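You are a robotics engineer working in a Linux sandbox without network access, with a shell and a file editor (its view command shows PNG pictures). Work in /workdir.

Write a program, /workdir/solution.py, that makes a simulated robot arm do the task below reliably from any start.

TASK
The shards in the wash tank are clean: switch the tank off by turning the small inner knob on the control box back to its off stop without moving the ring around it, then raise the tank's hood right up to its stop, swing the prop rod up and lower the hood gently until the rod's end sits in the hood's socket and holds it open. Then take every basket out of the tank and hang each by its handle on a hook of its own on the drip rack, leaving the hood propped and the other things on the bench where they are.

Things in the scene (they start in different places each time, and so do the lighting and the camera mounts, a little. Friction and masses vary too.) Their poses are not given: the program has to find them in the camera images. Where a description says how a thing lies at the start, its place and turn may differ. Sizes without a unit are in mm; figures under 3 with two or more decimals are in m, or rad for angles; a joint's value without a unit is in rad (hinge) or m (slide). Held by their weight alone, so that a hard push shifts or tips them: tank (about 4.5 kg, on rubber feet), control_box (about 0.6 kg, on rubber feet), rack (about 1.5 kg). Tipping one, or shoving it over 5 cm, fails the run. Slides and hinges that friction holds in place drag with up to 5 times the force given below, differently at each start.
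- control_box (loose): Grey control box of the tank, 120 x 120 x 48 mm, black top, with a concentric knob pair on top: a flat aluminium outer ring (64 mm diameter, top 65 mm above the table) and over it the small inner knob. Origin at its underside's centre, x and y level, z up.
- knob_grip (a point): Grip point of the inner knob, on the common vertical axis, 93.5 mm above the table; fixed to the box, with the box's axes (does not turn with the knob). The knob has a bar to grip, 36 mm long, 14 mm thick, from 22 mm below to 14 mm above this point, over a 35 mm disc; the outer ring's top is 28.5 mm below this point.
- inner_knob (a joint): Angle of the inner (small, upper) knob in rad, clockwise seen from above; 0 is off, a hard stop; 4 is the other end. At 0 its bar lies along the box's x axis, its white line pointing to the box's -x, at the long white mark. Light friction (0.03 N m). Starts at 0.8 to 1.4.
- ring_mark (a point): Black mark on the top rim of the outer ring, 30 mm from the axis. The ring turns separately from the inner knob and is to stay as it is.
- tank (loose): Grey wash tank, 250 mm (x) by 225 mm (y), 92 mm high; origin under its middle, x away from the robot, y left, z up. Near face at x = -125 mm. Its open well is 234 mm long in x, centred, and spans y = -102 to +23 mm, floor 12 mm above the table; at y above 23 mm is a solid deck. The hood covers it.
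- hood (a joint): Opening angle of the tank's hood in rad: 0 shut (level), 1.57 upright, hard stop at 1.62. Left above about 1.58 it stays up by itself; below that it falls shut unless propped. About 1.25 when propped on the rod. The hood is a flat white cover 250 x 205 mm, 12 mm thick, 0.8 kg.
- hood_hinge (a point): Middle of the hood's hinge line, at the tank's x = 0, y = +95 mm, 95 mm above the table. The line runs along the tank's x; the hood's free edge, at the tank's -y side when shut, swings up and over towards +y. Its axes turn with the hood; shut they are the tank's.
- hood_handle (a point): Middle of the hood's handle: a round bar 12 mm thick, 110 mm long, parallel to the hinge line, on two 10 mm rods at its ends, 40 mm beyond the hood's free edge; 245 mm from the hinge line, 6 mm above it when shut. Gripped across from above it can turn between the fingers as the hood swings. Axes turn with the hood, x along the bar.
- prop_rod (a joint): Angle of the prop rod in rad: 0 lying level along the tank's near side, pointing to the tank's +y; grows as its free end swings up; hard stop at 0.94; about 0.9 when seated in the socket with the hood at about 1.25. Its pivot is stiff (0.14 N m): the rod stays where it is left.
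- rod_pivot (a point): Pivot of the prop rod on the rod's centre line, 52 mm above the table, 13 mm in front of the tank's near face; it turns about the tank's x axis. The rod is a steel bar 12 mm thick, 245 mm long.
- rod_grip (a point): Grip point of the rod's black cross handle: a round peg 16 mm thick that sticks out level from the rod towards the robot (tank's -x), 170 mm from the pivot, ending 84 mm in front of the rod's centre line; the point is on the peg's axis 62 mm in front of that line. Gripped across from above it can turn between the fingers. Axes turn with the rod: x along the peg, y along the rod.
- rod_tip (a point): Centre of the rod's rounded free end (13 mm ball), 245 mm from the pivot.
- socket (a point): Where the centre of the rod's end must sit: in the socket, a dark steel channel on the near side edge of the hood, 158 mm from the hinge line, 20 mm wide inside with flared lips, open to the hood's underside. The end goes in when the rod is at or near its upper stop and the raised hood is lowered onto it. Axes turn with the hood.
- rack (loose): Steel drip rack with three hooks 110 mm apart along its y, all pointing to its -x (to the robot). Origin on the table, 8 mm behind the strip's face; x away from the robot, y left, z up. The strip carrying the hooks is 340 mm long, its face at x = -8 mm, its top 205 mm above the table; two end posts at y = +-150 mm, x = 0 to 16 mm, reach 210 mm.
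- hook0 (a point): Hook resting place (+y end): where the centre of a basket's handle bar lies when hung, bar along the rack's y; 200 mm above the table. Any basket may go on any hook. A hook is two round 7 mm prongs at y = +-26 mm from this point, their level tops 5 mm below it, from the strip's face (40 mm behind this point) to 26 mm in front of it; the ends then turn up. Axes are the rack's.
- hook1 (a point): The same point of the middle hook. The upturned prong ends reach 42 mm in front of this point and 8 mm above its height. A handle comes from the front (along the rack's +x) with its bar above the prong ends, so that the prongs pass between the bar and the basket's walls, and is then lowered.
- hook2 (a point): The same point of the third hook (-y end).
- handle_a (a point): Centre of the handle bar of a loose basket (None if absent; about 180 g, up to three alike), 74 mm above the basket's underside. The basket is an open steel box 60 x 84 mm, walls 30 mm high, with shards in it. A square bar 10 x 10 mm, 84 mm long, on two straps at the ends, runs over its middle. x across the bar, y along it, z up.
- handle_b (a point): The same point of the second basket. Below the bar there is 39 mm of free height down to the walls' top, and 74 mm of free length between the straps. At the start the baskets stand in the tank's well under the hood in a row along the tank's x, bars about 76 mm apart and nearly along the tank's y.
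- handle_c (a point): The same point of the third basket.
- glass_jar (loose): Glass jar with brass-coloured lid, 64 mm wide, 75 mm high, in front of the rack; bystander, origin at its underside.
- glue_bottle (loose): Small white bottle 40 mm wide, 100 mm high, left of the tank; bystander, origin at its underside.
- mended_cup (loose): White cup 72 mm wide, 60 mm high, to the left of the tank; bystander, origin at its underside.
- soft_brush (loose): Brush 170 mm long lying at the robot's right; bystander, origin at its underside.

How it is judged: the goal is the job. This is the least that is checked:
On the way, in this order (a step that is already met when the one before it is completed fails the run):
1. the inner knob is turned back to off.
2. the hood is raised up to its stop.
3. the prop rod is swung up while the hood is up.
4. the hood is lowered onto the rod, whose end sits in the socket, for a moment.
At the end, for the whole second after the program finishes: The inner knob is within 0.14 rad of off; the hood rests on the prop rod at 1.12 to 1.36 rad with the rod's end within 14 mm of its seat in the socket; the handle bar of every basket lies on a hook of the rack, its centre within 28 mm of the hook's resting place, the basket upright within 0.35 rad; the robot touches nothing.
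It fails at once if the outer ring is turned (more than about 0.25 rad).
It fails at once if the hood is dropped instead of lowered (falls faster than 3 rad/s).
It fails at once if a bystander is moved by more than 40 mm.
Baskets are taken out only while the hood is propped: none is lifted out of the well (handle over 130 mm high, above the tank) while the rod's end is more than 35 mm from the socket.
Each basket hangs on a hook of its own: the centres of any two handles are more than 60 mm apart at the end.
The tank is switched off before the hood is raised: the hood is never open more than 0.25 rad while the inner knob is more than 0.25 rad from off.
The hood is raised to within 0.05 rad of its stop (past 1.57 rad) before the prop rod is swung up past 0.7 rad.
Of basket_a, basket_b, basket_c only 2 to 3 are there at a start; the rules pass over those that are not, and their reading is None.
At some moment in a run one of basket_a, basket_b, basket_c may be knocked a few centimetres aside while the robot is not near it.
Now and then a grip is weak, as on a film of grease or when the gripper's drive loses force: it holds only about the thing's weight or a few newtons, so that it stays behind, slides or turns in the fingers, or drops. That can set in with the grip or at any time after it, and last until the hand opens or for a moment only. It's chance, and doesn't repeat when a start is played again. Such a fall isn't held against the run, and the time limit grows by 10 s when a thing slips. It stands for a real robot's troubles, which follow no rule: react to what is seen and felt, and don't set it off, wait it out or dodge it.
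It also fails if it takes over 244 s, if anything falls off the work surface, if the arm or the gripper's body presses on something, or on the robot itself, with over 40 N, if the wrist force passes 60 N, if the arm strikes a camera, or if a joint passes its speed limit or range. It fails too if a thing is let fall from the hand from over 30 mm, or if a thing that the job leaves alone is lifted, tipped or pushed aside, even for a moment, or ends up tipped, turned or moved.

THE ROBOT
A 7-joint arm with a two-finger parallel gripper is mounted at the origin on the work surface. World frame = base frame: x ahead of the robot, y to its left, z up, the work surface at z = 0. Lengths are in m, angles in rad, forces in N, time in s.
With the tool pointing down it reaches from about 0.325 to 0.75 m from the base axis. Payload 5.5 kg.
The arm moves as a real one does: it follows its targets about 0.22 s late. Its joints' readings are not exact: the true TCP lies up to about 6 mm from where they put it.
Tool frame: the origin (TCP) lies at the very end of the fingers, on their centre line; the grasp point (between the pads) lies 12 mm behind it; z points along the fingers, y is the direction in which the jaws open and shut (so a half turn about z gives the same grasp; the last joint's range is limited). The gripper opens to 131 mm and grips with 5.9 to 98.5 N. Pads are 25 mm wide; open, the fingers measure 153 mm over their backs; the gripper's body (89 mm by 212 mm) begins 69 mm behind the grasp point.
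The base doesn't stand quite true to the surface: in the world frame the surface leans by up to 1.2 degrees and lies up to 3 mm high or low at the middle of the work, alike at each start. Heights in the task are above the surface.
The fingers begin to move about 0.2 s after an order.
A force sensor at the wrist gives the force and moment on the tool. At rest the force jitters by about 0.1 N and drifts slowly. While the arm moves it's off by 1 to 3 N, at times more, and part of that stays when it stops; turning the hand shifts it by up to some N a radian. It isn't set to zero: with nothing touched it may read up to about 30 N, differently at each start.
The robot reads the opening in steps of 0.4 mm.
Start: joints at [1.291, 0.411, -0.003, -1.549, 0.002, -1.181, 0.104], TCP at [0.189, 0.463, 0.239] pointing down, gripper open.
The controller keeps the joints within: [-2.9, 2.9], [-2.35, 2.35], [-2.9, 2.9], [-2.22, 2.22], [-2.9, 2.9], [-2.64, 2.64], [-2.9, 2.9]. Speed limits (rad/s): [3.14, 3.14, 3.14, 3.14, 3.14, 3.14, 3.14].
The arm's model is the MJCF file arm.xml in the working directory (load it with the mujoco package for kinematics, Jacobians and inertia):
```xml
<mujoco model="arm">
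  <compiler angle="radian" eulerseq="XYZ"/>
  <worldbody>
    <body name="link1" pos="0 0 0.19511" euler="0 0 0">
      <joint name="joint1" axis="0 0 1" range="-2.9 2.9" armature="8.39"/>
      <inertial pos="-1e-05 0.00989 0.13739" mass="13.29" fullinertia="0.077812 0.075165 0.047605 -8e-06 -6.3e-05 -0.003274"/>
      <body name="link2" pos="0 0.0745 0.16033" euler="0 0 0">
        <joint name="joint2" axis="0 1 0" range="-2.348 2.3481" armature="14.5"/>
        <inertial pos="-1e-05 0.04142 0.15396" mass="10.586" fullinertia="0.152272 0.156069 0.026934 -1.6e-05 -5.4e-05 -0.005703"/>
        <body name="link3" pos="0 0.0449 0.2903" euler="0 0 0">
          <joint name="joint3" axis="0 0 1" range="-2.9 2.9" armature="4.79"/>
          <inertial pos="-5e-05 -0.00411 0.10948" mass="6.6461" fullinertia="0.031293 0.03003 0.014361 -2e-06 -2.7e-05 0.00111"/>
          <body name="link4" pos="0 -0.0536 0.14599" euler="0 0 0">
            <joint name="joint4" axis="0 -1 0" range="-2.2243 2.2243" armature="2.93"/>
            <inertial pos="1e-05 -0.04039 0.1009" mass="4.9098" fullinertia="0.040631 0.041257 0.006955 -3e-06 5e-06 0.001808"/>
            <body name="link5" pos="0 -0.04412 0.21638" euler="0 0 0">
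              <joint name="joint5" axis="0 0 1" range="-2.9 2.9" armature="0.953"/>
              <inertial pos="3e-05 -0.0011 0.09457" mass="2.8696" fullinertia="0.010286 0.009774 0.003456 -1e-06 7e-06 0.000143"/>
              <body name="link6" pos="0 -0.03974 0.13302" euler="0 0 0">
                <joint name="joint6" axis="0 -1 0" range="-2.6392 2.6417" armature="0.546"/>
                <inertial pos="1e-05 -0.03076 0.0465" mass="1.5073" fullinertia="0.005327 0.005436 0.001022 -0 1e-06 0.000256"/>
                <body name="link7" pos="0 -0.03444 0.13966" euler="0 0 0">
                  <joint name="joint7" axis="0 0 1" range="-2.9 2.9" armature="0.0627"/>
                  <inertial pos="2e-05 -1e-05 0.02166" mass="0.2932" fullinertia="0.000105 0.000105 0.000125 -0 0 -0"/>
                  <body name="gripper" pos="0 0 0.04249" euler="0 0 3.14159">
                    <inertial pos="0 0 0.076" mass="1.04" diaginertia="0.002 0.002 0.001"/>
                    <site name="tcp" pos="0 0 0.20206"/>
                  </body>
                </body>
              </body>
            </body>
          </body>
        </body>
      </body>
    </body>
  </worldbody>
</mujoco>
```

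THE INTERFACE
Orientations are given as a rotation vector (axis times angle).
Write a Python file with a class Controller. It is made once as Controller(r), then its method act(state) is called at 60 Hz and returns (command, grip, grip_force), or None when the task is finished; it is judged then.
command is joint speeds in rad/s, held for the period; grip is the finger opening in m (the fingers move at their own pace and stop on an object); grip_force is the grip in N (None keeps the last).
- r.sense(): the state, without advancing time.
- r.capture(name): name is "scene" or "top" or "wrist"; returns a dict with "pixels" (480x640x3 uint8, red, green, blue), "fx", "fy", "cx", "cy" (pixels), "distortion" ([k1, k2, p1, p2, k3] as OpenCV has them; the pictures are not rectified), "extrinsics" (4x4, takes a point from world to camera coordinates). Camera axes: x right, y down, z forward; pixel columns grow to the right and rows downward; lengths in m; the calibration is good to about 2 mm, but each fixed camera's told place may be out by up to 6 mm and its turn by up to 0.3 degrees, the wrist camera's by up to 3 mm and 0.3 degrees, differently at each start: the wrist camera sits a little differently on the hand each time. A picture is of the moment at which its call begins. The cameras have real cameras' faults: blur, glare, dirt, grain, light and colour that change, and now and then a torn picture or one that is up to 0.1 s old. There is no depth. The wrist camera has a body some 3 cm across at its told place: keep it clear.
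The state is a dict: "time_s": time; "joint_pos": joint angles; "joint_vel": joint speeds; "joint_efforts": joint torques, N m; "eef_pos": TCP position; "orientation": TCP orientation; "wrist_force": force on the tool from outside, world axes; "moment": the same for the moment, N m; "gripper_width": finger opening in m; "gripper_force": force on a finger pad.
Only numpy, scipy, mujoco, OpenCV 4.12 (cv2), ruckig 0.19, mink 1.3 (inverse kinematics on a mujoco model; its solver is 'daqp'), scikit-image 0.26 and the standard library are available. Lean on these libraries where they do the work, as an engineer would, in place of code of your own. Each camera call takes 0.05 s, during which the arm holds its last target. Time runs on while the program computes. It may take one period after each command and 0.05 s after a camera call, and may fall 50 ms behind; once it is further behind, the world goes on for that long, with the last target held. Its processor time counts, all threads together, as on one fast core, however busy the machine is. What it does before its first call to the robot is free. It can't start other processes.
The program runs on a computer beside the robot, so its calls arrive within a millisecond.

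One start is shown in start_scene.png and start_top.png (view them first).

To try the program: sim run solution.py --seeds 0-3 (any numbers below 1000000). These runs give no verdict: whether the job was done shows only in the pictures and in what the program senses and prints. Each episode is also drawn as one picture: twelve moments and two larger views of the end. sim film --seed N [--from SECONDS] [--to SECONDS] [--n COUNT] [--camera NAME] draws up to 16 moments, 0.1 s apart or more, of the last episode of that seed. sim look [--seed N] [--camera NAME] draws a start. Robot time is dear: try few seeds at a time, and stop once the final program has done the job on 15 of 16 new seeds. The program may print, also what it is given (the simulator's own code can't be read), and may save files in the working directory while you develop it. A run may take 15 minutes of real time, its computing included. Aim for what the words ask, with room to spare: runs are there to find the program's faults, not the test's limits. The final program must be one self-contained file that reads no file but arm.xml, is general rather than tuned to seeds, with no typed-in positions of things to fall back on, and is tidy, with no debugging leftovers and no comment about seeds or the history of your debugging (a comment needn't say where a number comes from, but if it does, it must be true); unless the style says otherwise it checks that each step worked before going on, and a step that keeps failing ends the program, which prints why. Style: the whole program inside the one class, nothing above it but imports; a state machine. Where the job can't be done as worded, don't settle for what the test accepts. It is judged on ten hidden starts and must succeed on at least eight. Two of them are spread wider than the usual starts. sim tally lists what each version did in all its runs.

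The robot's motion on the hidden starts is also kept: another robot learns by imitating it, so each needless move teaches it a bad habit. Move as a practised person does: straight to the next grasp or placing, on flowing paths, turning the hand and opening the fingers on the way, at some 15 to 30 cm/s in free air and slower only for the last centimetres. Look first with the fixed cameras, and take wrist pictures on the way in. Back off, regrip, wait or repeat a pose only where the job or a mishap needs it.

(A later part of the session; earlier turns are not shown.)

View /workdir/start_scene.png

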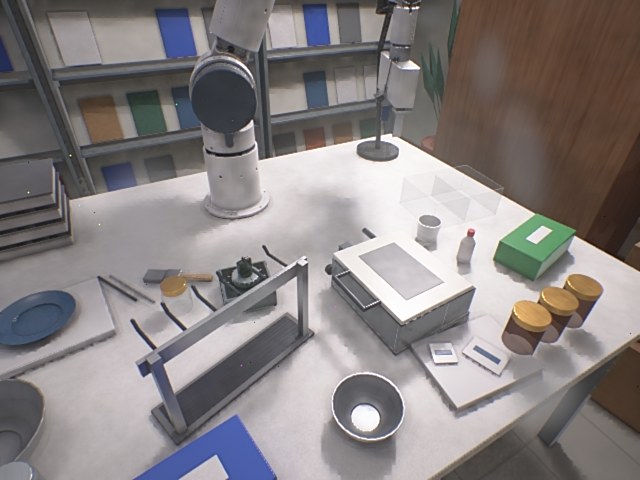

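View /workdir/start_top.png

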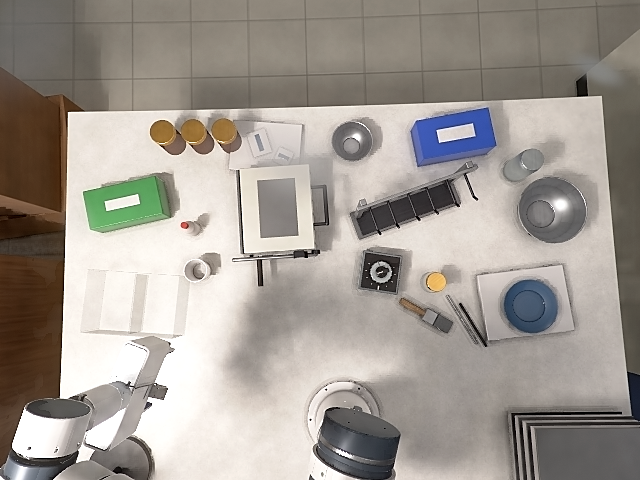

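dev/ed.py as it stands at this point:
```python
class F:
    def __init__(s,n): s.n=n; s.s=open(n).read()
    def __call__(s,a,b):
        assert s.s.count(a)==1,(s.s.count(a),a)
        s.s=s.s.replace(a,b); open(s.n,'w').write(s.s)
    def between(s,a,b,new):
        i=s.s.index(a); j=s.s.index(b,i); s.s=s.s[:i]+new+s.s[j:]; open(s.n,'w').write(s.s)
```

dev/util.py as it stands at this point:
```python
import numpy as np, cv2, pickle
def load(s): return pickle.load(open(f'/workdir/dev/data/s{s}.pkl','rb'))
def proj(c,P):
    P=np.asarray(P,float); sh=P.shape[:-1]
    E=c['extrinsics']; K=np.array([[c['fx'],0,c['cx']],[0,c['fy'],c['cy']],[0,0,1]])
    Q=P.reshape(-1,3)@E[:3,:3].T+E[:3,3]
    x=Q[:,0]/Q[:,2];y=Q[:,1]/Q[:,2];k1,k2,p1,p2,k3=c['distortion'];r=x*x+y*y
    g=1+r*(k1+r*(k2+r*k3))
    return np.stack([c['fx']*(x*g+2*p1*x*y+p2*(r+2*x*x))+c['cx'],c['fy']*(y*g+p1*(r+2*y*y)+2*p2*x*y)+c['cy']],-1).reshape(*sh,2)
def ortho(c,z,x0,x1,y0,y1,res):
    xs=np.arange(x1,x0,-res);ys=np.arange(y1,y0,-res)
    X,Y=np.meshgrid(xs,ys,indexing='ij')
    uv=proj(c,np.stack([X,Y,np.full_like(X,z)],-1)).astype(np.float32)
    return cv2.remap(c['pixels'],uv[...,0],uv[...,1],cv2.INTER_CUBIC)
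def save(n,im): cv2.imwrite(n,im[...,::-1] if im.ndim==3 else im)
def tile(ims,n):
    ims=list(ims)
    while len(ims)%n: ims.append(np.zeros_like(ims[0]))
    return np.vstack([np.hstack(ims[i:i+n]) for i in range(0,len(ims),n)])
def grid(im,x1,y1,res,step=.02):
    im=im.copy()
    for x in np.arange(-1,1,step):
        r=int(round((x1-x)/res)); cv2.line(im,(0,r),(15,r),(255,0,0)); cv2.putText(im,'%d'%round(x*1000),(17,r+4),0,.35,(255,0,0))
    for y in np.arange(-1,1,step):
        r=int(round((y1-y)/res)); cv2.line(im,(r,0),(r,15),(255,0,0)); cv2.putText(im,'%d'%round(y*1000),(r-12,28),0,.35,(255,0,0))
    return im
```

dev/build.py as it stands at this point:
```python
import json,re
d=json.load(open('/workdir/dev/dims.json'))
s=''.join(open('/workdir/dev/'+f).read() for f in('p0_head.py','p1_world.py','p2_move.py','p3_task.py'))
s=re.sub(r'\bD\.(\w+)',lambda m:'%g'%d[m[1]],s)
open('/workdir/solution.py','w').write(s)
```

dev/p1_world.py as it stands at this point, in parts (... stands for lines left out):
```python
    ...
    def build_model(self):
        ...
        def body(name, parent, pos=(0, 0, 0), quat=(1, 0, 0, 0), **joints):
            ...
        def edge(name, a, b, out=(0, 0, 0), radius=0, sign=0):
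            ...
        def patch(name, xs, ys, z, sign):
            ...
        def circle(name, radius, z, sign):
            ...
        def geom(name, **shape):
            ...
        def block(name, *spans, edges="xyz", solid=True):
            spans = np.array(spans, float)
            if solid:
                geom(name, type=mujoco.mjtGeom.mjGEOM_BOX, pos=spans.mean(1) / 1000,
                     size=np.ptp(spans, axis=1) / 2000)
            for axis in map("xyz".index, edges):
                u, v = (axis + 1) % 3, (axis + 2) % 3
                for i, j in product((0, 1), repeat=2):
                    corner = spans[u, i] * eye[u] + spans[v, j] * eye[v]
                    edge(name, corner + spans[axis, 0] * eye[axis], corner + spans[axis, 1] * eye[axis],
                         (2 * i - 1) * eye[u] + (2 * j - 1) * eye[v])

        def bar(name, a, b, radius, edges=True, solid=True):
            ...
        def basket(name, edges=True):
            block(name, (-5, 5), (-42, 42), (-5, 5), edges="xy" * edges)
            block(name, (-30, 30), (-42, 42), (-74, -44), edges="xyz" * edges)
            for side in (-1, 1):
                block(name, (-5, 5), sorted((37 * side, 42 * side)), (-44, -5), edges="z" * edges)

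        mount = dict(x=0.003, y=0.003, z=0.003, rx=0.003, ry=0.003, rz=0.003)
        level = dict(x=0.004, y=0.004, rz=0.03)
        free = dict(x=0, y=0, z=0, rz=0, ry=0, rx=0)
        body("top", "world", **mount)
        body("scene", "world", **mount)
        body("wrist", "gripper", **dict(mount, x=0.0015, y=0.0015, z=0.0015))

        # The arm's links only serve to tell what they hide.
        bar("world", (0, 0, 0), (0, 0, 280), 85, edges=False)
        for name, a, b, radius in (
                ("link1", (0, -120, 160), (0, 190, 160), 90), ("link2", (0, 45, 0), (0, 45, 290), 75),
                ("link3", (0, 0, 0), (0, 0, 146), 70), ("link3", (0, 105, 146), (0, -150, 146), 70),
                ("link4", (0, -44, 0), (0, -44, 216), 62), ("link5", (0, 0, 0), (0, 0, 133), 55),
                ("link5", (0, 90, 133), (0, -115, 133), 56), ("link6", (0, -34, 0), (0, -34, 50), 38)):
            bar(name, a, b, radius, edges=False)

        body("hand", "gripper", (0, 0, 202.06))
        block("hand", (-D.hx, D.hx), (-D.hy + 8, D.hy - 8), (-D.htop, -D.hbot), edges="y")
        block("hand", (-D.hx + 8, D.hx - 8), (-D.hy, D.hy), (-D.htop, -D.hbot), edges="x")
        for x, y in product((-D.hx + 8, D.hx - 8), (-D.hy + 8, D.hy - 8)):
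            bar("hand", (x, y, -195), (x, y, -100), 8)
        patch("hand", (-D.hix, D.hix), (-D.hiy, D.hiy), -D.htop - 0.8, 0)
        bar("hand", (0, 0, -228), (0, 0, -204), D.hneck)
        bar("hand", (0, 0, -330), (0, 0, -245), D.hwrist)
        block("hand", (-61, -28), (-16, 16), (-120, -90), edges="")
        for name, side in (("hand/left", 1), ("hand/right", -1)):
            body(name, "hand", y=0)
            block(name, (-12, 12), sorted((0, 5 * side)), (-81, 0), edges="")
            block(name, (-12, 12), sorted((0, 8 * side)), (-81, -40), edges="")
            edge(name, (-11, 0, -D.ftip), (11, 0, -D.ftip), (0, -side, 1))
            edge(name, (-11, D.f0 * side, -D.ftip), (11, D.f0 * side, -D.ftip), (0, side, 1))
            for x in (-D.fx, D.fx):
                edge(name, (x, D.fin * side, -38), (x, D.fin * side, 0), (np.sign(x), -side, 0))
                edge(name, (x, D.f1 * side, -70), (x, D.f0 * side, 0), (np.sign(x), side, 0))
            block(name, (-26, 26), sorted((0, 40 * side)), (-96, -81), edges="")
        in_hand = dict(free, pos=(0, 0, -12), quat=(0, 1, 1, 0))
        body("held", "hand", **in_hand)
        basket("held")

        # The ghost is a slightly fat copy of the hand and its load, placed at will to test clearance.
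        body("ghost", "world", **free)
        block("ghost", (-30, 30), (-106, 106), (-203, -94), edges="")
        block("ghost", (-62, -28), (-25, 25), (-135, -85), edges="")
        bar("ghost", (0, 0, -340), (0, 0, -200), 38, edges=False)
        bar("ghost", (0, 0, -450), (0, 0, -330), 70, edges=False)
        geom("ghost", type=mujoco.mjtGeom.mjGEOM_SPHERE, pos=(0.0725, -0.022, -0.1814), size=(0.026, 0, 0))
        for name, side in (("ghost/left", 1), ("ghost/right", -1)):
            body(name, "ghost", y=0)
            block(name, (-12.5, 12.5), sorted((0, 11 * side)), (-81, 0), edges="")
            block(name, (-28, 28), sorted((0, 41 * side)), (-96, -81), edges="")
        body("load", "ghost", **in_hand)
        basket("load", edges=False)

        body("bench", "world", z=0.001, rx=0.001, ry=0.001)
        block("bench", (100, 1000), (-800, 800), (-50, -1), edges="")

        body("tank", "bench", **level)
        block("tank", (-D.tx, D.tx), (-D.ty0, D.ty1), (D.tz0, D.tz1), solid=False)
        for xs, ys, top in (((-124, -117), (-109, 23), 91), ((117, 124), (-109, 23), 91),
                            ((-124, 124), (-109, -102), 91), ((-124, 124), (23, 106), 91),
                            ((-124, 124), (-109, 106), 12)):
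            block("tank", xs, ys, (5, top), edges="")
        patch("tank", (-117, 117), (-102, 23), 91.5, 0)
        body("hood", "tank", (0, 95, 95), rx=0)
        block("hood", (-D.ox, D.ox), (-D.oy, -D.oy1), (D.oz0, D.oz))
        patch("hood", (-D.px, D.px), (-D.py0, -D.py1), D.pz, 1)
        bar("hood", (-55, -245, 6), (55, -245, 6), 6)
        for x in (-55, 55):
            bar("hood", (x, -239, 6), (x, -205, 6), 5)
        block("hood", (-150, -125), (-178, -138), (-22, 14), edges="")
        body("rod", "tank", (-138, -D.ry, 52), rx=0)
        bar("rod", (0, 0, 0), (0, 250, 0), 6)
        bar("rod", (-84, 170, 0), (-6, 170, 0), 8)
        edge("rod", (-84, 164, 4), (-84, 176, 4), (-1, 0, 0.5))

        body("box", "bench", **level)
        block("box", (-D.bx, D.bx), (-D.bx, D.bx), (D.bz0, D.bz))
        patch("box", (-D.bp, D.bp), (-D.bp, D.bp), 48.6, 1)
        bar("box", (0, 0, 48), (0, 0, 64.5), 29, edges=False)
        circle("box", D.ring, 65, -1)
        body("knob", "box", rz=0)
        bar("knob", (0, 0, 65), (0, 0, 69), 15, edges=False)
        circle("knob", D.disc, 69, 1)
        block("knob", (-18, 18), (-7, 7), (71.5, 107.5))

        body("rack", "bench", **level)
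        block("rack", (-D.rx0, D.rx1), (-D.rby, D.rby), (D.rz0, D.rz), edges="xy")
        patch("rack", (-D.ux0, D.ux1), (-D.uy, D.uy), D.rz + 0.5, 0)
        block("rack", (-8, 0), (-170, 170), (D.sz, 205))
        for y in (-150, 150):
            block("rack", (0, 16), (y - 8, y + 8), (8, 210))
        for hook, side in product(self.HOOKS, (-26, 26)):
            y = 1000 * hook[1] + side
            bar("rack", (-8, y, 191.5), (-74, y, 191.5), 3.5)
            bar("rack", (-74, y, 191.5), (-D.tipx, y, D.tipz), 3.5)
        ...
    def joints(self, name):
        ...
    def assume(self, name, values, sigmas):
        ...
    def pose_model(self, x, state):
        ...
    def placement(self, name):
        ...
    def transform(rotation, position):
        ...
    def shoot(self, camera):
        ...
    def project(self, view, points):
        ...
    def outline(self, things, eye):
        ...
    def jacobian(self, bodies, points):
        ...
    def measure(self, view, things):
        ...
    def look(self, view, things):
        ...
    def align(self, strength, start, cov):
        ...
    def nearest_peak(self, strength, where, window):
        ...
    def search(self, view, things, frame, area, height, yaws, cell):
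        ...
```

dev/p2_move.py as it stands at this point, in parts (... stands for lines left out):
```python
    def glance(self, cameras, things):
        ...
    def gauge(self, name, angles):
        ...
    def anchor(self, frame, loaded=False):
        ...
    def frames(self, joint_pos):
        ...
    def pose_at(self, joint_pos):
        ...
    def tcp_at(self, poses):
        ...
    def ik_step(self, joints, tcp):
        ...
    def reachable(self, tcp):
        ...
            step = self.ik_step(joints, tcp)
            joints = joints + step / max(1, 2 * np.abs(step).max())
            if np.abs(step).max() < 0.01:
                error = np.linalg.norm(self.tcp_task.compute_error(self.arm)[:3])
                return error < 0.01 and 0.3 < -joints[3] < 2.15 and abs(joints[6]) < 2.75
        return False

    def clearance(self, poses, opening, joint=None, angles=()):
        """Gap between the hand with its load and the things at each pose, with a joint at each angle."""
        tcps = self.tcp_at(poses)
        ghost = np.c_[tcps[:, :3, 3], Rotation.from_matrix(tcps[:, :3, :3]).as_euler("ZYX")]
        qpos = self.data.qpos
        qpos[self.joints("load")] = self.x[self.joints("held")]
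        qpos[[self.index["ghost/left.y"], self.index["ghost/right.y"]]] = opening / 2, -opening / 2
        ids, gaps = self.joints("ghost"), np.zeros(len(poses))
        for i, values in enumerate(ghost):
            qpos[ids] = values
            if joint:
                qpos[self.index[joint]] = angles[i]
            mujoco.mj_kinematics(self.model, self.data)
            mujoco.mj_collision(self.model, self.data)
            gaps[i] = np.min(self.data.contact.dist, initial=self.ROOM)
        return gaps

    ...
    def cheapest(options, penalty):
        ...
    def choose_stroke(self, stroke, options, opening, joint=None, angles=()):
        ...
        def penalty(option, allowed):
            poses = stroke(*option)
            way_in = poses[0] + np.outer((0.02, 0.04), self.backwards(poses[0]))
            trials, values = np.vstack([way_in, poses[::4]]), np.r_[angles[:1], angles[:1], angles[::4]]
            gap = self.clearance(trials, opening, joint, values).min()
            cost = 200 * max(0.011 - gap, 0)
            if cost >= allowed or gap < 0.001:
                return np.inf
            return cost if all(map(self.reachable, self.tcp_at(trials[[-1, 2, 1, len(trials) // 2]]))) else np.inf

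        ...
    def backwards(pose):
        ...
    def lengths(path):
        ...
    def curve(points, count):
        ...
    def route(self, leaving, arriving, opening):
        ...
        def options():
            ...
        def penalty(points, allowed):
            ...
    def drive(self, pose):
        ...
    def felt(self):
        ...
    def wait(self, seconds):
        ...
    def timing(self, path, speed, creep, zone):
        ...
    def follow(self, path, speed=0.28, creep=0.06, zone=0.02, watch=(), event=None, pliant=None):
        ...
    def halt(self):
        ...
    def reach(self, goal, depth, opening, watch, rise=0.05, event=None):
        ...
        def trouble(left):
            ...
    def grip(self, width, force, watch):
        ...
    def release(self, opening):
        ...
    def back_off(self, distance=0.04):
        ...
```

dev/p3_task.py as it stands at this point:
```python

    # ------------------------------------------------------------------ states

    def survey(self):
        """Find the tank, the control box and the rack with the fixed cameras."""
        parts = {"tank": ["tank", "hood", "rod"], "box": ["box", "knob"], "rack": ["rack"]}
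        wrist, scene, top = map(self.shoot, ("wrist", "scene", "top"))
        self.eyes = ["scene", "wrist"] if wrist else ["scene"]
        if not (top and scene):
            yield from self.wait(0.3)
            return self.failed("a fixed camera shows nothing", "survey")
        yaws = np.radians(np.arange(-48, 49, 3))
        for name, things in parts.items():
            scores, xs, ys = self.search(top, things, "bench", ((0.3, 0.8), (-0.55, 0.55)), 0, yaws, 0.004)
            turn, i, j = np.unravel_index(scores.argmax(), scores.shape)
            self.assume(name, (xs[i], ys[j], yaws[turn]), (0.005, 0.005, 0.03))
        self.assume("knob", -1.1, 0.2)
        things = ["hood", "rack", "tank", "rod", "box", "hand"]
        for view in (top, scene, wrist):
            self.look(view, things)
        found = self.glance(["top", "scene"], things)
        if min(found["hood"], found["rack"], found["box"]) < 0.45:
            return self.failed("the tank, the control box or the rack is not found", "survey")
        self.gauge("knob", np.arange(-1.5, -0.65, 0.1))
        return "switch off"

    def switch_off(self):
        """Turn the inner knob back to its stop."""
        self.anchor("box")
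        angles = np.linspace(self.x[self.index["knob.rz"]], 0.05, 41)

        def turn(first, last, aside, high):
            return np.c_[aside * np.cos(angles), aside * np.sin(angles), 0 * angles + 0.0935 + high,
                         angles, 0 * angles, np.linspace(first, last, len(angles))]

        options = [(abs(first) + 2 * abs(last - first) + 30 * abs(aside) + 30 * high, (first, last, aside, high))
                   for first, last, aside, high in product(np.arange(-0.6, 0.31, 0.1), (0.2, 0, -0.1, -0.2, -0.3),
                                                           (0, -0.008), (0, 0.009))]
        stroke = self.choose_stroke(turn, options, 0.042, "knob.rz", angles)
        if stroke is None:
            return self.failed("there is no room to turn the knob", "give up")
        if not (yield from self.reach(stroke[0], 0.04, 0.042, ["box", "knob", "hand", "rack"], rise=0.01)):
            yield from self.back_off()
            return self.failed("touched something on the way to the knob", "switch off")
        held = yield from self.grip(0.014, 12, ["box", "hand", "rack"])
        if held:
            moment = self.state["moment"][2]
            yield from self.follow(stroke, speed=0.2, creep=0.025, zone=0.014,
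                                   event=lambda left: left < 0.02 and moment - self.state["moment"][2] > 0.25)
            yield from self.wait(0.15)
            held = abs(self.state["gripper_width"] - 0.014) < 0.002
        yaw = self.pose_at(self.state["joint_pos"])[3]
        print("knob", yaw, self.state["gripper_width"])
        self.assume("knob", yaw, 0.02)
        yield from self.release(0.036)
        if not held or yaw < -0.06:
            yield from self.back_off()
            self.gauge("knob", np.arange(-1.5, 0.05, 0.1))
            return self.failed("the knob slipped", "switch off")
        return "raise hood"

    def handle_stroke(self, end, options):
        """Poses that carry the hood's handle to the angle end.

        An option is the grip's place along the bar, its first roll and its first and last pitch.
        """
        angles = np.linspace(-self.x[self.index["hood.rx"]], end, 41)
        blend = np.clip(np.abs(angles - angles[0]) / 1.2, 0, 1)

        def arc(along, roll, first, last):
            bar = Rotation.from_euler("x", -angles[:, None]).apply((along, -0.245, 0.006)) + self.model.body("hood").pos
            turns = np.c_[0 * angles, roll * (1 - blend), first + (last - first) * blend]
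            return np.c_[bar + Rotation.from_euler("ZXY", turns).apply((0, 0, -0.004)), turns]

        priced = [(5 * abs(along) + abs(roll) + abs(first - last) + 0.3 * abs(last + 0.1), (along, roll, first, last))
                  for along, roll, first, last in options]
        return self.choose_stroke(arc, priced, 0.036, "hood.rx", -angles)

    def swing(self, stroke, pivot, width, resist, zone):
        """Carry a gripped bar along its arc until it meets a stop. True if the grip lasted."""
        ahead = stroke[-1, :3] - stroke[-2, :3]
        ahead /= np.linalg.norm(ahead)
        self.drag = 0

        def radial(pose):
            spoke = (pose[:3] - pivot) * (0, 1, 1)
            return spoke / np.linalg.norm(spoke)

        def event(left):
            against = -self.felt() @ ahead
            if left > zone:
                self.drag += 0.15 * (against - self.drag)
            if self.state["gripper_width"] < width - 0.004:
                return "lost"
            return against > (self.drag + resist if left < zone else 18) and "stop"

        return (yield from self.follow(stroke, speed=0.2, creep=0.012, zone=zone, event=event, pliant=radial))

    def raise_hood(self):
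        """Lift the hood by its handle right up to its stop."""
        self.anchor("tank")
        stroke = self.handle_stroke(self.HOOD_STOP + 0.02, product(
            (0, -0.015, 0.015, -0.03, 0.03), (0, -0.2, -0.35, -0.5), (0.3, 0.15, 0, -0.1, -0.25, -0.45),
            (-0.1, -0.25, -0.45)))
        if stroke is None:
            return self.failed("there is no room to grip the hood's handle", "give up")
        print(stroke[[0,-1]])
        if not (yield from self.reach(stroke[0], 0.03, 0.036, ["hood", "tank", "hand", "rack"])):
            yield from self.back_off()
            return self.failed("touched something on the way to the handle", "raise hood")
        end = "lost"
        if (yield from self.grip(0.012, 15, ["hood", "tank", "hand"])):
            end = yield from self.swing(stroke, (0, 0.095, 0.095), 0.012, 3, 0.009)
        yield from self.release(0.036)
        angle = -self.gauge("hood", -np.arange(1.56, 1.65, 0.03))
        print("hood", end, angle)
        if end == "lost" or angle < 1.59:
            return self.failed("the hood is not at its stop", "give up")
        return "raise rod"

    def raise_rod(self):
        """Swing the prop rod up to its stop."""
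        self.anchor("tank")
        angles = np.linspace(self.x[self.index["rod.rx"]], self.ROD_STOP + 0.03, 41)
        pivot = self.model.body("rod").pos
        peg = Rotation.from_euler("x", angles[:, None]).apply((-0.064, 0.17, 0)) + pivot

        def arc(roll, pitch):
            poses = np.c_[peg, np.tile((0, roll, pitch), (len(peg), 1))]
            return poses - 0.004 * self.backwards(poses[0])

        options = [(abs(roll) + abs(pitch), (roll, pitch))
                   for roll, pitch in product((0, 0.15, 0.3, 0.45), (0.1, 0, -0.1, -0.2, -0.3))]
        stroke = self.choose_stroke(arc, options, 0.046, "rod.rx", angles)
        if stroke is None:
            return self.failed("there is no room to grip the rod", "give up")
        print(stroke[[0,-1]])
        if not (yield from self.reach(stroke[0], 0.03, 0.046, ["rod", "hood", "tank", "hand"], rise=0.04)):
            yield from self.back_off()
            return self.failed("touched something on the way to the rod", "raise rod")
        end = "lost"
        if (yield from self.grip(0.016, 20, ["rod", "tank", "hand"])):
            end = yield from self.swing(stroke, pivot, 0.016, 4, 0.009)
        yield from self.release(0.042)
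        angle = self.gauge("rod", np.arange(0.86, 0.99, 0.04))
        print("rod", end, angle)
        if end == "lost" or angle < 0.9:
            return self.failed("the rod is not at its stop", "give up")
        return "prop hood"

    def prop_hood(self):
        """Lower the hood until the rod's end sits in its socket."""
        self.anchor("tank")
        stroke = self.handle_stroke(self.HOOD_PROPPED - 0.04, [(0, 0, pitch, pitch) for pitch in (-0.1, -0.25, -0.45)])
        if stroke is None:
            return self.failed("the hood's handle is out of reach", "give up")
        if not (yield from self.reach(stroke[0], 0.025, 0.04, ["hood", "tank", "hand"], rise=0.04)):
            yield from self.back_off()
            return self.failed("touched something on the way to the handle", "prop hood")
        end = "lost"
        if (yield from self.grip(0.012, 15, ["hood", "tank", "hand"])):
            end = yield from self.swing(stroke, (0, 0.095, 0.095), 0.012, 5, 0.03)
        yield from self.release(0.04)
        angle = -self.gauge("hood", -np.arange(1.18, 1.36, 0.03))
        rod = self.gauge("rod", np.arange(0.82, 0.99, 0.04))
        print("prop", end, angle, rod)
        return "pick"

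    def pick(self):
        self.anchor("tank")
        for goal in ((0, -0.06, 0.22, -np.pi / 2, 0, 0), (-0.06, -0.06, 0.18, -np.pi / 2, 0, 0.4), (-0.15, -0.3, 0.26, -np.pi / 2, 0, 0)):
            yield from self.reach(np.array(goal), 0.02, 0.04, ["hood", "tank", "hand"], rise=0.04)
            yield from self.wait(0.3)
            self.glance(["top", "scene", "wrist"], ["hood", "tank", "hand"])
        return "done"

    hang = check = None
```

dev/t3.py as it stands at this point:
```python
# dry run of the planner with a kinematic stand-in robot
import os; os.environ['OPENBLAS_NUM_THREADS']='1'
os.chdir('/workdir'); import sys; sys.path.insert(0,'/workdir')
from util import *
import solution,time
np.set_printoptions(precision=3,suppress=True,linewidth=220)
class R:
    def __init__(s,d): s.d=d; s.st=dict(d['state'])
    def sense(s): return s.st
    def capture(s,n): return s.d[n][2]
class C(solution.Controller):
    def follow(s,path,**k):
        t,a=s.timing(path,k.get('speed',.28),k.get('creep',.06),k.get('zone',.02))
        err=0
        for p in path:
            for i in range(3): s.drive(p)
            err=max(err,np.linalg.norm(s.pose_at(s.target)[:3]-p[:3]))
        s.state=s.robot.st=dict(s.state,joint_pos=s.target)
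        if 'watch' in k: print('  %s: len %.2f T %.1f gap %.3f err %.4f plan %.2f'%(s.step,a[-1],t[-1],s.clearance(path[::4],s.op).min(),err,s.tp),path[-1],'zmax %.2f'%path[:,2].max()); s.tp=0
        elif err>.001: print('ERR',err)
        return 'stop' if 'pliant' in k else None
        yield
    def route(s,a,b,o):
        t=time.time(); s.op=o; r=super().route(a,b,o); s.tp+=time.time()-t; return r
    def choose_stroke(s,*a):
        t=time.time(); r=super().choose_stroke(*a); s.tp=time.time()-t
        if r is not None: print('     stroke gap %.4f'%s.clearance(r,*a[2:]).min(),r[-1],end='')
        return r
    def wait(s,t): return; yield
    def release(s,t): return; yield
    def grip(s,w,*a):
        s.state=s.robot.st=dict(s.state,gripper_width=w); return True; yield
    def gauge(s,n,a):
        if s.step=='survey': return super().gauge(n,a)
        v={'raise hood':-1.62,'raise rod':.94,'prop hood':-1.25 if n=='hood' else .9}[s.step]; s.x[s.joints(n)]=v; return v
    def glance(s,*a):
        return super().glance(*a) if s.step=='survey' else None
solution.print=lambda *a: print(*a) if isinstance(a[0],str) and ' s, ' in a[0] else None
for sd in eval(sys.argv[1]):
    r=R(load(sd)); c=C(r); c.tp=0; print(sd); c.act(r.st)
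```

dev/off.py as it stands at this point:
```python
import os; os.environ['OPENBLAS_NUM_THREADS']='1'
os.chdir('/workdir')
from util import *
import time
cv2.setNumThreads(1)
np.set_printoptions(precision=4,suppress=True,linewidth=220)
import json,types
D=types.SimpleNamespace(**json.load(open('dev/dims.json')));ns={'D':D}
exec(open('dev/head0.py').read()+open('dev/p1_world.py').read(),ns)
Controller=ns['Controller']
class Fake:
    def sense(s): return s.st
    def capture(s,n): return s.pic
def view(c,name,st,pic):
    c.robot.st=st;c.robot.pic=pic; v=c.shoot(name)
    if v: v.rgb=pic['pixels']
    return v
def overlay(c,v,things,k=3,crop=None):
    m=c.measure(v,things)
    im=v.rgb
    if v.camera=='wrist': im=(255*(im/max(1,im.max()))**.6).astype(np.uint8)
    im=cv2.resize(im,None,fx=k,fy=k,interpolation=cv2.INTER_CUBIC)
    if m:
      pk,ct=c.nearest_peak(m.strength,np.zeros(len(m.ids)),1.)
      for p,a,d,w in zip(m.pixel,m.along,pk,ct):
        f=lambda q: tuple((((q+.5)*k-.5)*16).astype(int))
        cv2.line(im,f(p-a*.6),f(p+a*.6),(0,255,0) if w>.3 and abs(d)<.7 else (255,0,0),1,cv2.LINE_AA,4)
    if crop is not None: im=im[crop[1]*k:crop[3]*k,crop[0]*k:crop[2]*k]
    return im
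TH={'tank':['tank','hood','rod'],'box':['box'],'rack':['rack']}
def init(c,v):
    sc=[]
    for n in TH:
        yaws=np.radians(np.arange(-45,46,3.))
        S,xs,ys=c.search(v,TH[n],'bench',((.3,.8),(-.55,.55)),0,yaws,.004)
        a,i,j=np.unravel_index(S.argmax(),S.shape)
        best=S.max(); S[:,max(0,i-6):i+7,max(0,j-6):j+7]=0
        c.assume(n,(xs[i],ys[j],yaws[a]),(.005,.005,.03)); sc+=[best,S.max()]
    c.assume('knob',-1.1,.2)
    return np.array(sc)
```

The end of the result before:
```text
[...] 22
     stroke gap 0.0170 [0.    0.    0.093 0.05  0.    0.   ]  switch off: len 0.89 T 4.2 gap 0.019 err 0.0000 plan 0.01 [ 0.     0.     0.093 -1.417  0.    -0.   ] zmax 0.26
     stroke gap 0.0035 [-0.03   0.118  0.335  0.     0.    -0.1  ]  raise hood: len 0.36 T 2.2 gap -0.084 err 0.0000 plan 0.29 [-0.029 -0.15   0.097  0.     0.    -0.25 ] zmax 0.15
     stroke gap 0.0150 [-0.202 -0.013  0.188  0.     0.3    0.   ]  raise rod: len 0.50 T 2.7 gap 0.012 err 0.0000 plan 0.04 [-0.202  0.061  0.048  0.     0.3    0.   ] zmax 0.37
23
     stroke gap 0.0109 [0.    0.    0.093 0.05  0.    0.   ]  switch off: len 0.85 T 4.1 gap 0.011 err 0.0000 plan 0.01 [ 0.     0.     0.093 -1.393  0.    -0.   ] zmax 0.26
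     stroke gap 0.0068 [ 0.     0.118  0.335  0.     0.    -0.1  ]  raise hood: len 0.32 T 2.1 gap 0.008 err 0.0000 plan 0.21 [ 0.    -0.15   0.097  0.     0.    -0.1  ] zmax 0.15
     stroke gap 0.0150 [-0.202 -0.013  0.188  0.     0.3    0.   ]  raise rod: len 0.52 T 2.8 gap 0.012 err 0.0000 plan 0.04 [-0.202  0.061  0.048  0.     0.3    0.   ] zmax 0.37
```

```bash
cd /workdir/dev; python - <<'E'
from ed import F
w=F('p1_world.py')
w('''            if solid:
                geom(name, type=mujoco.mjtGeom.mjGEOM_BOX,''','''            if name.startswith(("ghost", "load")):
                # As a mesh, because MuJoCo's box-to-box test gives wrong distances.
                mesh = spec.add_mesh(name=str(len(spec.meshes)), uservert=np.ravel(list(product(*spans))) / 1000)
                geom(name, type=mujoco.mjtGeom.mjGEOM_MESH, meshname=mesh.name)
            elif solid:
                geom(name, type=mujoco.mjtGeom.mjGEOM_BOX,''')
w('''        block("knob", (-18, 18), (-7, 7), (71.5, 107.5))
''','''        block("knob", (-18, 18), (-7, 7), (71.5, 107.5))
        for side, x in product((-1, 1), (-17, -10, -3)):
            edge("knob", (x, 1.8 * side, 108), (x + 7, 1.8 * side, 108), (0, side, 0), sign=-1)
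''')
w('''(-D.tipx, y, D.tipz), 3.5)''','''(-91, y, 208.5), 3.5)''')
m=F('p2_move.py')
m('''    def clearance(self, poses, opening, joint=None, angles=()):''','''    def clearance(self, poses, openings, joint=None, angles=()):''')
m('''        qpos[[self.index["ghost/left.y"], self.index["ghost/right.y"]]] = opening / 2, -opening / 2
        ids, gaps = self.joints("ghost"), np.zeros(len(poses))
        for i, values in enumerate(ghost):
            qpos[ids] = values
''','''        ids = np.r_[self.joints("ghost"), self.joints("ghost/left"), self.joints("ghost/right")]
        gaps = np.zeros(len(poses))
        for i, values in enumerate(np.c_[ghost, gaps + openings / 2, gaps - openings / 2]):
            qpos[ids] = values
''')
m('''            gap = self.clearance(trials, opening, joint, values).min()
''','''            openings = np.full(len(trials), opening)
            openings[3:-1] -= 0.02
            gap = self.clearance(trials, openings, joint, values).min()
''')
t=F('p3_task.py')
t.between('        def turn(first','        if stroke is None','''        def turn(high, roll, pitch, aside):
            return np.c_[aside * np.cos(angles), aside * np.sin(angles), 0 * angles + 0.0935 + high,
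                         angles, np.tile((roll, pitch), (len(angles), 1))]

        # Rolled pads meet the bar at its edges, so they only take its top.
        holds = [(0, 0), (0.007, 0), *((0.013, roll) for roll in (0, 0.1, -0.1, 0.2, -0.2, 0.3))]
        options = [(25 * high + 2 * abs(roll) + abs(pitch) + 40 * abs(aside), (high, roll, pitch, aside))
                   for (high, roll), pitch, aside in product(holds, np.arange(-0.4, 0.21, 0.1), (0, -0.008))]
        stroke = self.choose_stroke(turn, options, 0.042, "knob.rz", angles)
''')
x=F('t3.py')
x("print('     stroke gap %.4f'%s.clearance(r,*a[2:]).min(),r[-1],end='')","print('     stroke gap %.4f'%s.clearance(r,np.r_[a[2],[a[2]-.02]*39,a[2]],*a[3:]).min(),r[-1],end='')")
E
python build.py; python t3.py "range(24)" | grep -v "pick\|prop hood\|raise rod"
```

```text
0
     stroke gap 0.0170 [ 0.     0.     0.093  0.05   0.    -0.   ]  switch off: len 0.76 T 3.7 gap 0.019 err 0.0000 plan 0.01 [ 0.     0.     0.093 -1.165  0.    -0.   ] zmax 0.26
     stroke gap 0.0020 [ 0.     0.118  0.335  0.     0.    -0.1  ]  raise hood: len 0.29 T 2.0 gap 0.012 err 0.0000 plan 0.38 [ 0.    -0.15   0.097  0.     0.    -0.1  ] zmax 0.15
1
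     stroke gap 0.0170 [ 0.     0.     0.093  0.05   0.    -0.   ]  switch off: len 0.85 T 4.0 gap 0.019 err 0.0000 plan 0.01 [ 0.     0.     0.093 -1.383  0.    -0.   ] zmax 0.26
     stroke gap 0.0020 [-0.015  0.118  0.335  0.     0.    -0.1  ]  raise hood: len 0.39 T 2.3 gap 0.002 err 0.0000 plan 0.37 [-0.015 -0.15   0.097  0.     0.    -0.1  ] zmax 0.15
2
     stroke gap 0.0170 [ 0.     0.     0.093  0.05   0.    -0.   ]  switch off: len 0.74 T 3.6 gap 0.019 err 0.0000 plan 0.01 [ 0.     0.     0.093 -0.996  0.    -0.   ] zmax 0.26
     stroke gap 0.0020 [ 0.     0.118  0.335  0.     0.    -0.1  ]  raise hood: len 0.30 T 2.0 gap 0.012 err 0.0000 plan 0.39 [ 0.    -0.15   0.097  0.     0.    -0.1  ] zmax 0.15
3
     stroke gap 0.0148 [ 0.     0.     0.093  0.05   0.    -0.2  ]  switch off: len 0.81 T 3.9 gap 0.017 err 0.0000 plan 0.02 [ 0.     0.     0.093 -1.313  0.    -0.2  ] zmax 0.26
     stroke gap 0.0020 [ 0.     0.118  0.335  0.     0.    -0.1  ]  raise hood: len 0.32 T 2.1 gap 0.012 err 0.0000 plan 0.41 [ 0.    -0.15   0.097  0.     0.    -0.1  ] zmax 0.15
4
     stroke gap 0.0170 [ 0.     0.     0.093  0.05   0.    -0.   ]  switch off: len 0.79 T 3.8 gap 0.019 err 0.0000 plan 0.01 [ 0.     0.     0.093 -0.878  0.    -0.   ] zmax 0.26
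     stroke gap 0.0020 [ 0.     0.118  0.335  0.     0.    -0.1  ]  raise hood: len 0.31 T 2.1 gap 0.012 err 0.0000 plan 0.40 [ 0.    -0.15   0.097  0.     0.    -0.1  ] zmax 0.15
5
     stroke gap 0.0170 [ 0.     0.     0.093  0.05   0.    -0.   ]  switch off: len 0.78 T 3.8 gap 0.019 err 0.0000 plan 0.01 [ 0.     0.     0.093 -1.219  0.    -0.   ] zmax 0.26
     stroke gap 0.0020 [ 0.     0.118  0.335  0.     0.    -0.1  ]  raise hood: len 0.36 T 2.2 gap 0.012 err 0.0000 plan 0.35 [ 0.    -0.15   0.097  0.     0.    -0.1  ] zmax 0.15
6
     stroke gap 0.0170 [ 0.     0.     0.093  0.05   0.    -0.   ]  switch off: len 0.78 T 3.8 gap 0.019 err 0.0000 plan 0.01 [ 0.     0.     0.093 -0.742  0.    -0.   ] zmax 0.26
     stroke gap 0.0020 [ 0.     0.118  0.335  0.     0.    -0.1  ]  raise hood: len 0.35 T 2.2 gap 0.012 err 0.0000 plan 0.36 [ 0.    -0.15   0.097  0.     0.    -0.1  ] zmax 0.15
7
     stroke gap 0.0150 [ 0.     0.     0.093  0.05   0.    -0.1  ]  switch off: len 0.79 T 3.8 gap 0.015 err 0.0000 plan 0.01 [ 0.     0.     0.093 -0.841  0.    -0.1  ] zmax 0.26
     stroke gap 0.0020 [ 0.     0.118  0.335  0.     0.    -0.1  ]  raise hood: len 0.35 T 2.2 gap 0.012 err 0.0000 plan 0.36 [ 0.    -0.15   0.097  0.     0.    -0.1  ] zmax 0.15
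8
     stroke gap 0.0170 [ 0.     0.     0.093  0.05   0.    -0.   ]  switch off: len 0.92 T 4.3 gap 0.019 err 0.0000 plan 0.01 [ 0.     0.     0.093 -1.341  0.    -0.   ] zmax 0.26
     stroke gap 0.0020 [ 0.001  0.118  0.335  0.    -0.    -0.25 ]  raise hood: len 0.40 T 2.4 gap 0.005 err 0.0000 plan 0.38 [ 0.001 -0.151  0.097  0.    -0.35  -0.25 ] zmax 0.15
9
     stroke gap 0.0116 [ 0.     0.     0.093  0.05   0.    -0.   ]  switch off: len 0.68 T 3.5 gap 0.019 err 0.0000 plan 0.01 [ 0.     0.     0.093 -0.889  0.    -0.   ] zmax 0.26
     stroke gap 0.0020 [ 0.     0.118  0.335  0.     0.    -0.1  ]  raise hood: len 0.31 T 2.1 gap 0.012 err 0.0000 plan 0.33 [ 0.    -0.15   0.097  0.     0.    -0.1  ] zmax 0.15
10
     stroke gap 0.0117 [-0.008 -0.     0.093  0.05   0.    -0.2  ]  switch off: len 0.77 T 3.7 gap 0.012 err 0.0000 plan 0.03 [-0.006  0.006  0.093 -0.776  0.    -0.2  ] zmax 0.26
     stroke gap 0.0020 [ 0.     0.118  0.335  0.     0.    -0.1  ]  raise hood: len 0.49 T 2.7 gap 0.005 err 0.0000 plan 0.40 [ 0.    -0.15   0.097  0.     0.     0.   ] zmax 0.15
11
     stroke gap 0.0170 [ 0.     0.     0.093  0.05   0.    -0.   ]  switch off: len 0.83 T 4.0 gap 0.019 err 0.0000 plan 0.01 [ 0.     0.     0.093 -1.001  0.    -0.   ] zmax 0.26
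     stroke gap 0.0020 [ 0.     0.118  0.335  0.     0.    -0.1  ]  raise hood: len 0.29 T 2.0 gap 0.012 err 0.0000 plan 0.38 [ 0.    -0.15   0.097  0.     0.    -0.1  ] zmax 0.15
12
     stroke gap 0.0097 [ 0.     0.     0.106  0.05   0.2   -0.1  ]  switch off: len 0.82 T 3.9 gap 0.012 err 0.0000 plan 0.07 [ 0.     0.     0.106 -1.336  0.2   -0.1  ] zmax 0.26
     stroke gap 0.0020 [ 0.     0.118  0.335  0.     0.    -0.1  ]  raise hood: len 0.42 T 2.5 gap 0.012 err 0.0000 plan 0.40 [ 0.    -0.15   0.097  0.     0.    -0.1  ] zmax 0.16
13
     stroke gap 0.0170 [ 0.     0.     0.093  0.05   0.    -0.   ]  switch off: len 0.82 T 4.0 gap 0.019 err 0.0000 plan 0.01 [ 0.     0.     0.093 -1.397  0.    -0.   ] zmax 0.26
     stroke gap 0.0020 [ 0.     0.118  0.335  0.     0.    -0.1  ]  raise hood: len 0.30 T 2.0 gap 0.012 err 0.0000 plan 0.36 [ 0.    -0.15   0.097  0.     0.    -0.1  ] zmax 0.15
14
     stroke gap 0.0170 [ 0.     0.     0.093  0.05   0.    -0.   ]  switch off: len 0.88 T 4.1 gap 0.019 err 0.0000 plan 0.01 [ 0.     0.     0.093 -1.464  0.    -0.   ] zmax 0.26
     stroke gap 0.0020 [ 0.     0.118  0.335  0.     0.    -0.1  ]  raise hood: len 0.34 T 2.2 gap 0.012 err 0.0000 plan 0.38 [ 0.    -0.15   0.097  0.     0.    -0.1  ] zmax 0.15
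15
     stroke gap 0.0099 [-0.008 -0.     0.106  0.05   0.3   -0.   ]  switch off: len 0.83 T 4.0 gap 0.015 err 0.0000 plan 0.10 [-0.003  0.007  0.106 -1.166  0.3   -0.   ] zmax 0.26
     stroke gap 0.0020 [ 0.     0.118  0.335  0.     0.    -0.1  ]  raise hood: len 0.41 T 2.4 gap 0.012 err 0.0000 plan 0.39 [ 0.    -0.15   0.097  0.     0.    -0.1  ] zmax 0.19
16
     stroke gap 0.0114 [ 0.     0.     0.093  0.05   0.    -0.1  ]  switch off: len 0.95 T 4.4 gap 0.011 err 0.0000 plan 0.01 [ 0.     0.     0.093 -1.481  0.    -0.1  ] zmax 0.26
     stroke gap 0.0020 [ 0.     0.118  0.335  0.     0.    -0.1  ]  raise hood: len 0.39 T 2.4 gap 0.012 err 0.0000 plan 0.36 [ 0.    -0.15   0.097  0.     0.    -0.1  ] zmax 0.15
17
     stroke gap 0.0158 [ 0.     0.     0.093  0.05   0.    -0.1  ]  switch off: len 0.79 T 3.8 gap 0.018 err 0.0000 plan 0.01 [ 0.     0.     0.093 -0.796  0.    -0.1  ] zmax 0.26
     stroke gap 0.0020 [ 0.     0.118  0.335  0.    -0.    -0.1  ]  raise hood: len 0.37 T 2.3 gap 0.007 err 0.0000 plan 0.41 [ 0.    -0.151  0.097  0.    -0.35  -0.1  ] zmax 0.15
18
     stroke gap 0.0110 [ 0.     0.     0.106  0.05   0.2   -0.   ]  switch off: len 0.82 T 3.9 gap 0.011 err 0.0000 plan 0.05 [ 0.     0.     0.106 -1.285  0.2   -0.   ] zmax 0.26
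     stroke gap 0.0020 [ 0.03   0.118  0.335  0.    -0.    -0.1  ]  raise hood: len 0.49 T 2.7 gap 0.006 err 0.0000 plan 0.52 [ 0.029 -0.151  0.097  0.    -0.2    0.15 ] zmax 0.16
19
     stroke gap 0.0170 [ 0.     0.     0.093  0.05   0.    -0.   ]  switch off: len 0.72 T 3.6 gap 0.019 err 0.0000 plan 0.01 [ 0.     0.     0.093 -1.083  0.    -0.   ] zmax 0.26
     stroke gap 0.0020 [ 0.     0.118  0.335  0.     0.    -0.1  ]  raise hood: len 0.32 T 2.1 gap 0.012 err 0.0000 plan 0.38 [ 0.    -0.15   0.097  0.     0.    -0.1  ] zmax 0.15
20
     stroke gap 0.0020 [ 0.     0.     0.106  0.05   0.3   -0.1  ]  switch off: len 0.88 T 4.1 gap 0.004 err 0.0000 plan 0.11 [ 0.     0.     0.106 -1.364  0.3   -0.1  ] zmax 0.26
     stroke gap 0.0020 [ 0.     0.118  0.335  0.     0.    -0.1  ]  raise hood: len 0.38 T 2.3 gap 0.008 err 0.0000 plan 0.41 [ 0.    -0.15   0.097  0.     0.    -0.1  ] zmax 0.16
21
     stroke gap 0.0148 [ 0.     0.     0.093  0.05   0.    -0.2  ]  switch off: len 0.76 T 3.7 gap 0.017 err 0.0000 plan 0.02 [ 0.     0.     0.093 -1.304  0.    -0.2  ] zmax 0.26
     stroke gap 0.0020 [ 0.     0.118  0.335  0.     0.    -0.1  ]  raise hood: len 0.32 T 2.1 gap 0.012 err 0.0000 plan 0.41 [ 0.    -0.15   0.097  0.     0.    -0.1  ] zmax 0.15
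22
     stroke gap 0.0170 [ 0.     0.     0.093  0.05   0.    -0.   ]  switch off: len 0.90 T 4.2 gap 0.019 err 0.0000 plan 0.01 [ 0.     0.     0.093 -1.498  0.    -0.   ] zmax 0.26
     stroke gap 0.0020 [-0.029  0.118  0.335  0.     0.    -0.25 ]  raise hood: len 0.35 T 2.2 gap 0.007 err 0.0000 plan 0.46 [-0.029 -0.15   0.097  0.     0.    -0.25 ] zmax 0.15
23
     stroke gap 0.0129 [ 0.     0.     0.093  0.05   0.    -0.1  ]  switch off: len 0.84 T 4.0 gap 0.015 err 0.0000 plan 0.01 [ 0.     0.     0.093 -1.352  0.    -0.1  ] zmax 0.26
     stroke gap 0.0020 [ 0.     0.118  0.335  0.     0.    -0.1  ]  raise hood: len 0.32 T 2.1 gap 0.007 err 0.0000 plan 0.35 [ 0.    -0.15   0.097  0.     0.    -0.1  ] zmax 0.15
```

```bash
cd /workdir/dev; cat > off.py <<'E'
import os; os.environ['OPENBLAS_NUM_THREADS']='1'
os.chdir('/workdir')
import sys; sys.path.insert(0,'/workdir')
from util import *
import time,json,types
cv2.setNumThreads(1)
np.set_printoptions(precision=4,suppress=True,linewidth=220)
D=types.SimpleNamespace(**json.load(open('dev/dims.json')));ns={'D':D}
exec(''.join(open('dev/'+f).read() for f in('p0_head.py','p1_world.py','p2_move.py','p3_task.py')),ns)
Controller=ns['Controller']
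class Fake:
    def sense(s): return s.st
    def capture(s,n): return s.pic
class Still:
    def __init__(s,d,i=2): s.d=d; s.st=dict(d['state']); s.i=i
    def sense(s): return s.st
    def capture(s,n): return s.d[n][s.i]
def view(c,name,st,pic):
    c.robot.st=st;c.robot.pic=pic; v=c.shoot(name)
    if v: v.rgb=pic['pixels']
    return v
def overlay(c,v,things,k=3,crop=None):
    m=c.measure(v,things)
    im=v.rgb; s=1
    if v.camera=='wrist': im=(255*(im/max(1,im.max()))**.6).astype(np.uint8); s=2
    im=cv2.resize(im,None,fx=k,fy=k,interpolation=cv2.INTER_CUBIC)
    if m:
      pk,ct=c.nearest_peak(m.strength,np.zeros(len(m.ids)),1.)
      for p,a,d,w in zip(m.pixel,m.along,pk,ct):
        f=lambda q: tuple((((q+.5)*k*s-.5)*16).astype(int))
        cv2.line(im,f(p-a*.6),f(p+a*.6),(0,255,0) if w>.3 and abs(d)<.7 else (255,0,0),1,cv2.LINE_AA,4)
    if crop is not None: im=im[crop[1]*k:crop[3]*k,crop[0]*k:crop[2]*k]
    return im
TH={'tank':['tank','hood','rod'],'box':['box','knob'],'rack':['rack']}
def surveyed(s,i=2):
    d=load(s); c=Controller(Still(d,i)); c.state=d['state']; c.target=c.state['joint_pos']; c.step='survey'
    g=c.survey()
    try:
        while True: next(g)
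    except StopIteration as e: c.result=e.value
    return c
def readrun(s):
    f=open(f'/workdir/dev/runs/{s}.pkl','rb'); R=[]
    try:
        while True: R.append(pickle.load(f))
    except Exception: pass
    return [r for r in R if r[0]=='act'],[r for r in R if r[0]=='pic']
E
cat > t4.py <<'E'
from off import *
ims=[]
for s in range(24):
    c=surveyed(s); a=c.x[c.joints('knob')][0]; row=[]
    for n in('top','scene'):
        v=c.shoot(n); c.pose_model(c.x,v.state); B=c.placement('box')
        u=np.linspace(.035,-.035,150); X,Y=np.meshgrid(u,u,indexing='ij')
        px=c.project(v,np.stack([X,Y,0*X+.1075],-1)@B[:3,:3].T+B[:3,3]).astype(np.float32)
        im=cv2.remap(c.robot.d[n][2]['pixels'],px,None,cv2.INTER_CUBIC)
        cv2.circle(im,(int(75+60*np.sin(a)),int(75+60*np.cos(a))),2,(255,0,0),-1); cv2.putText(im,str(s),(2,12),0,.4,(0,255,0)); row.append(im)
    ims.append(np.hstack(row))
save('dev/o.png',tile(ims,6))
E
python t4.py
```

View /workdir/dev/o.png

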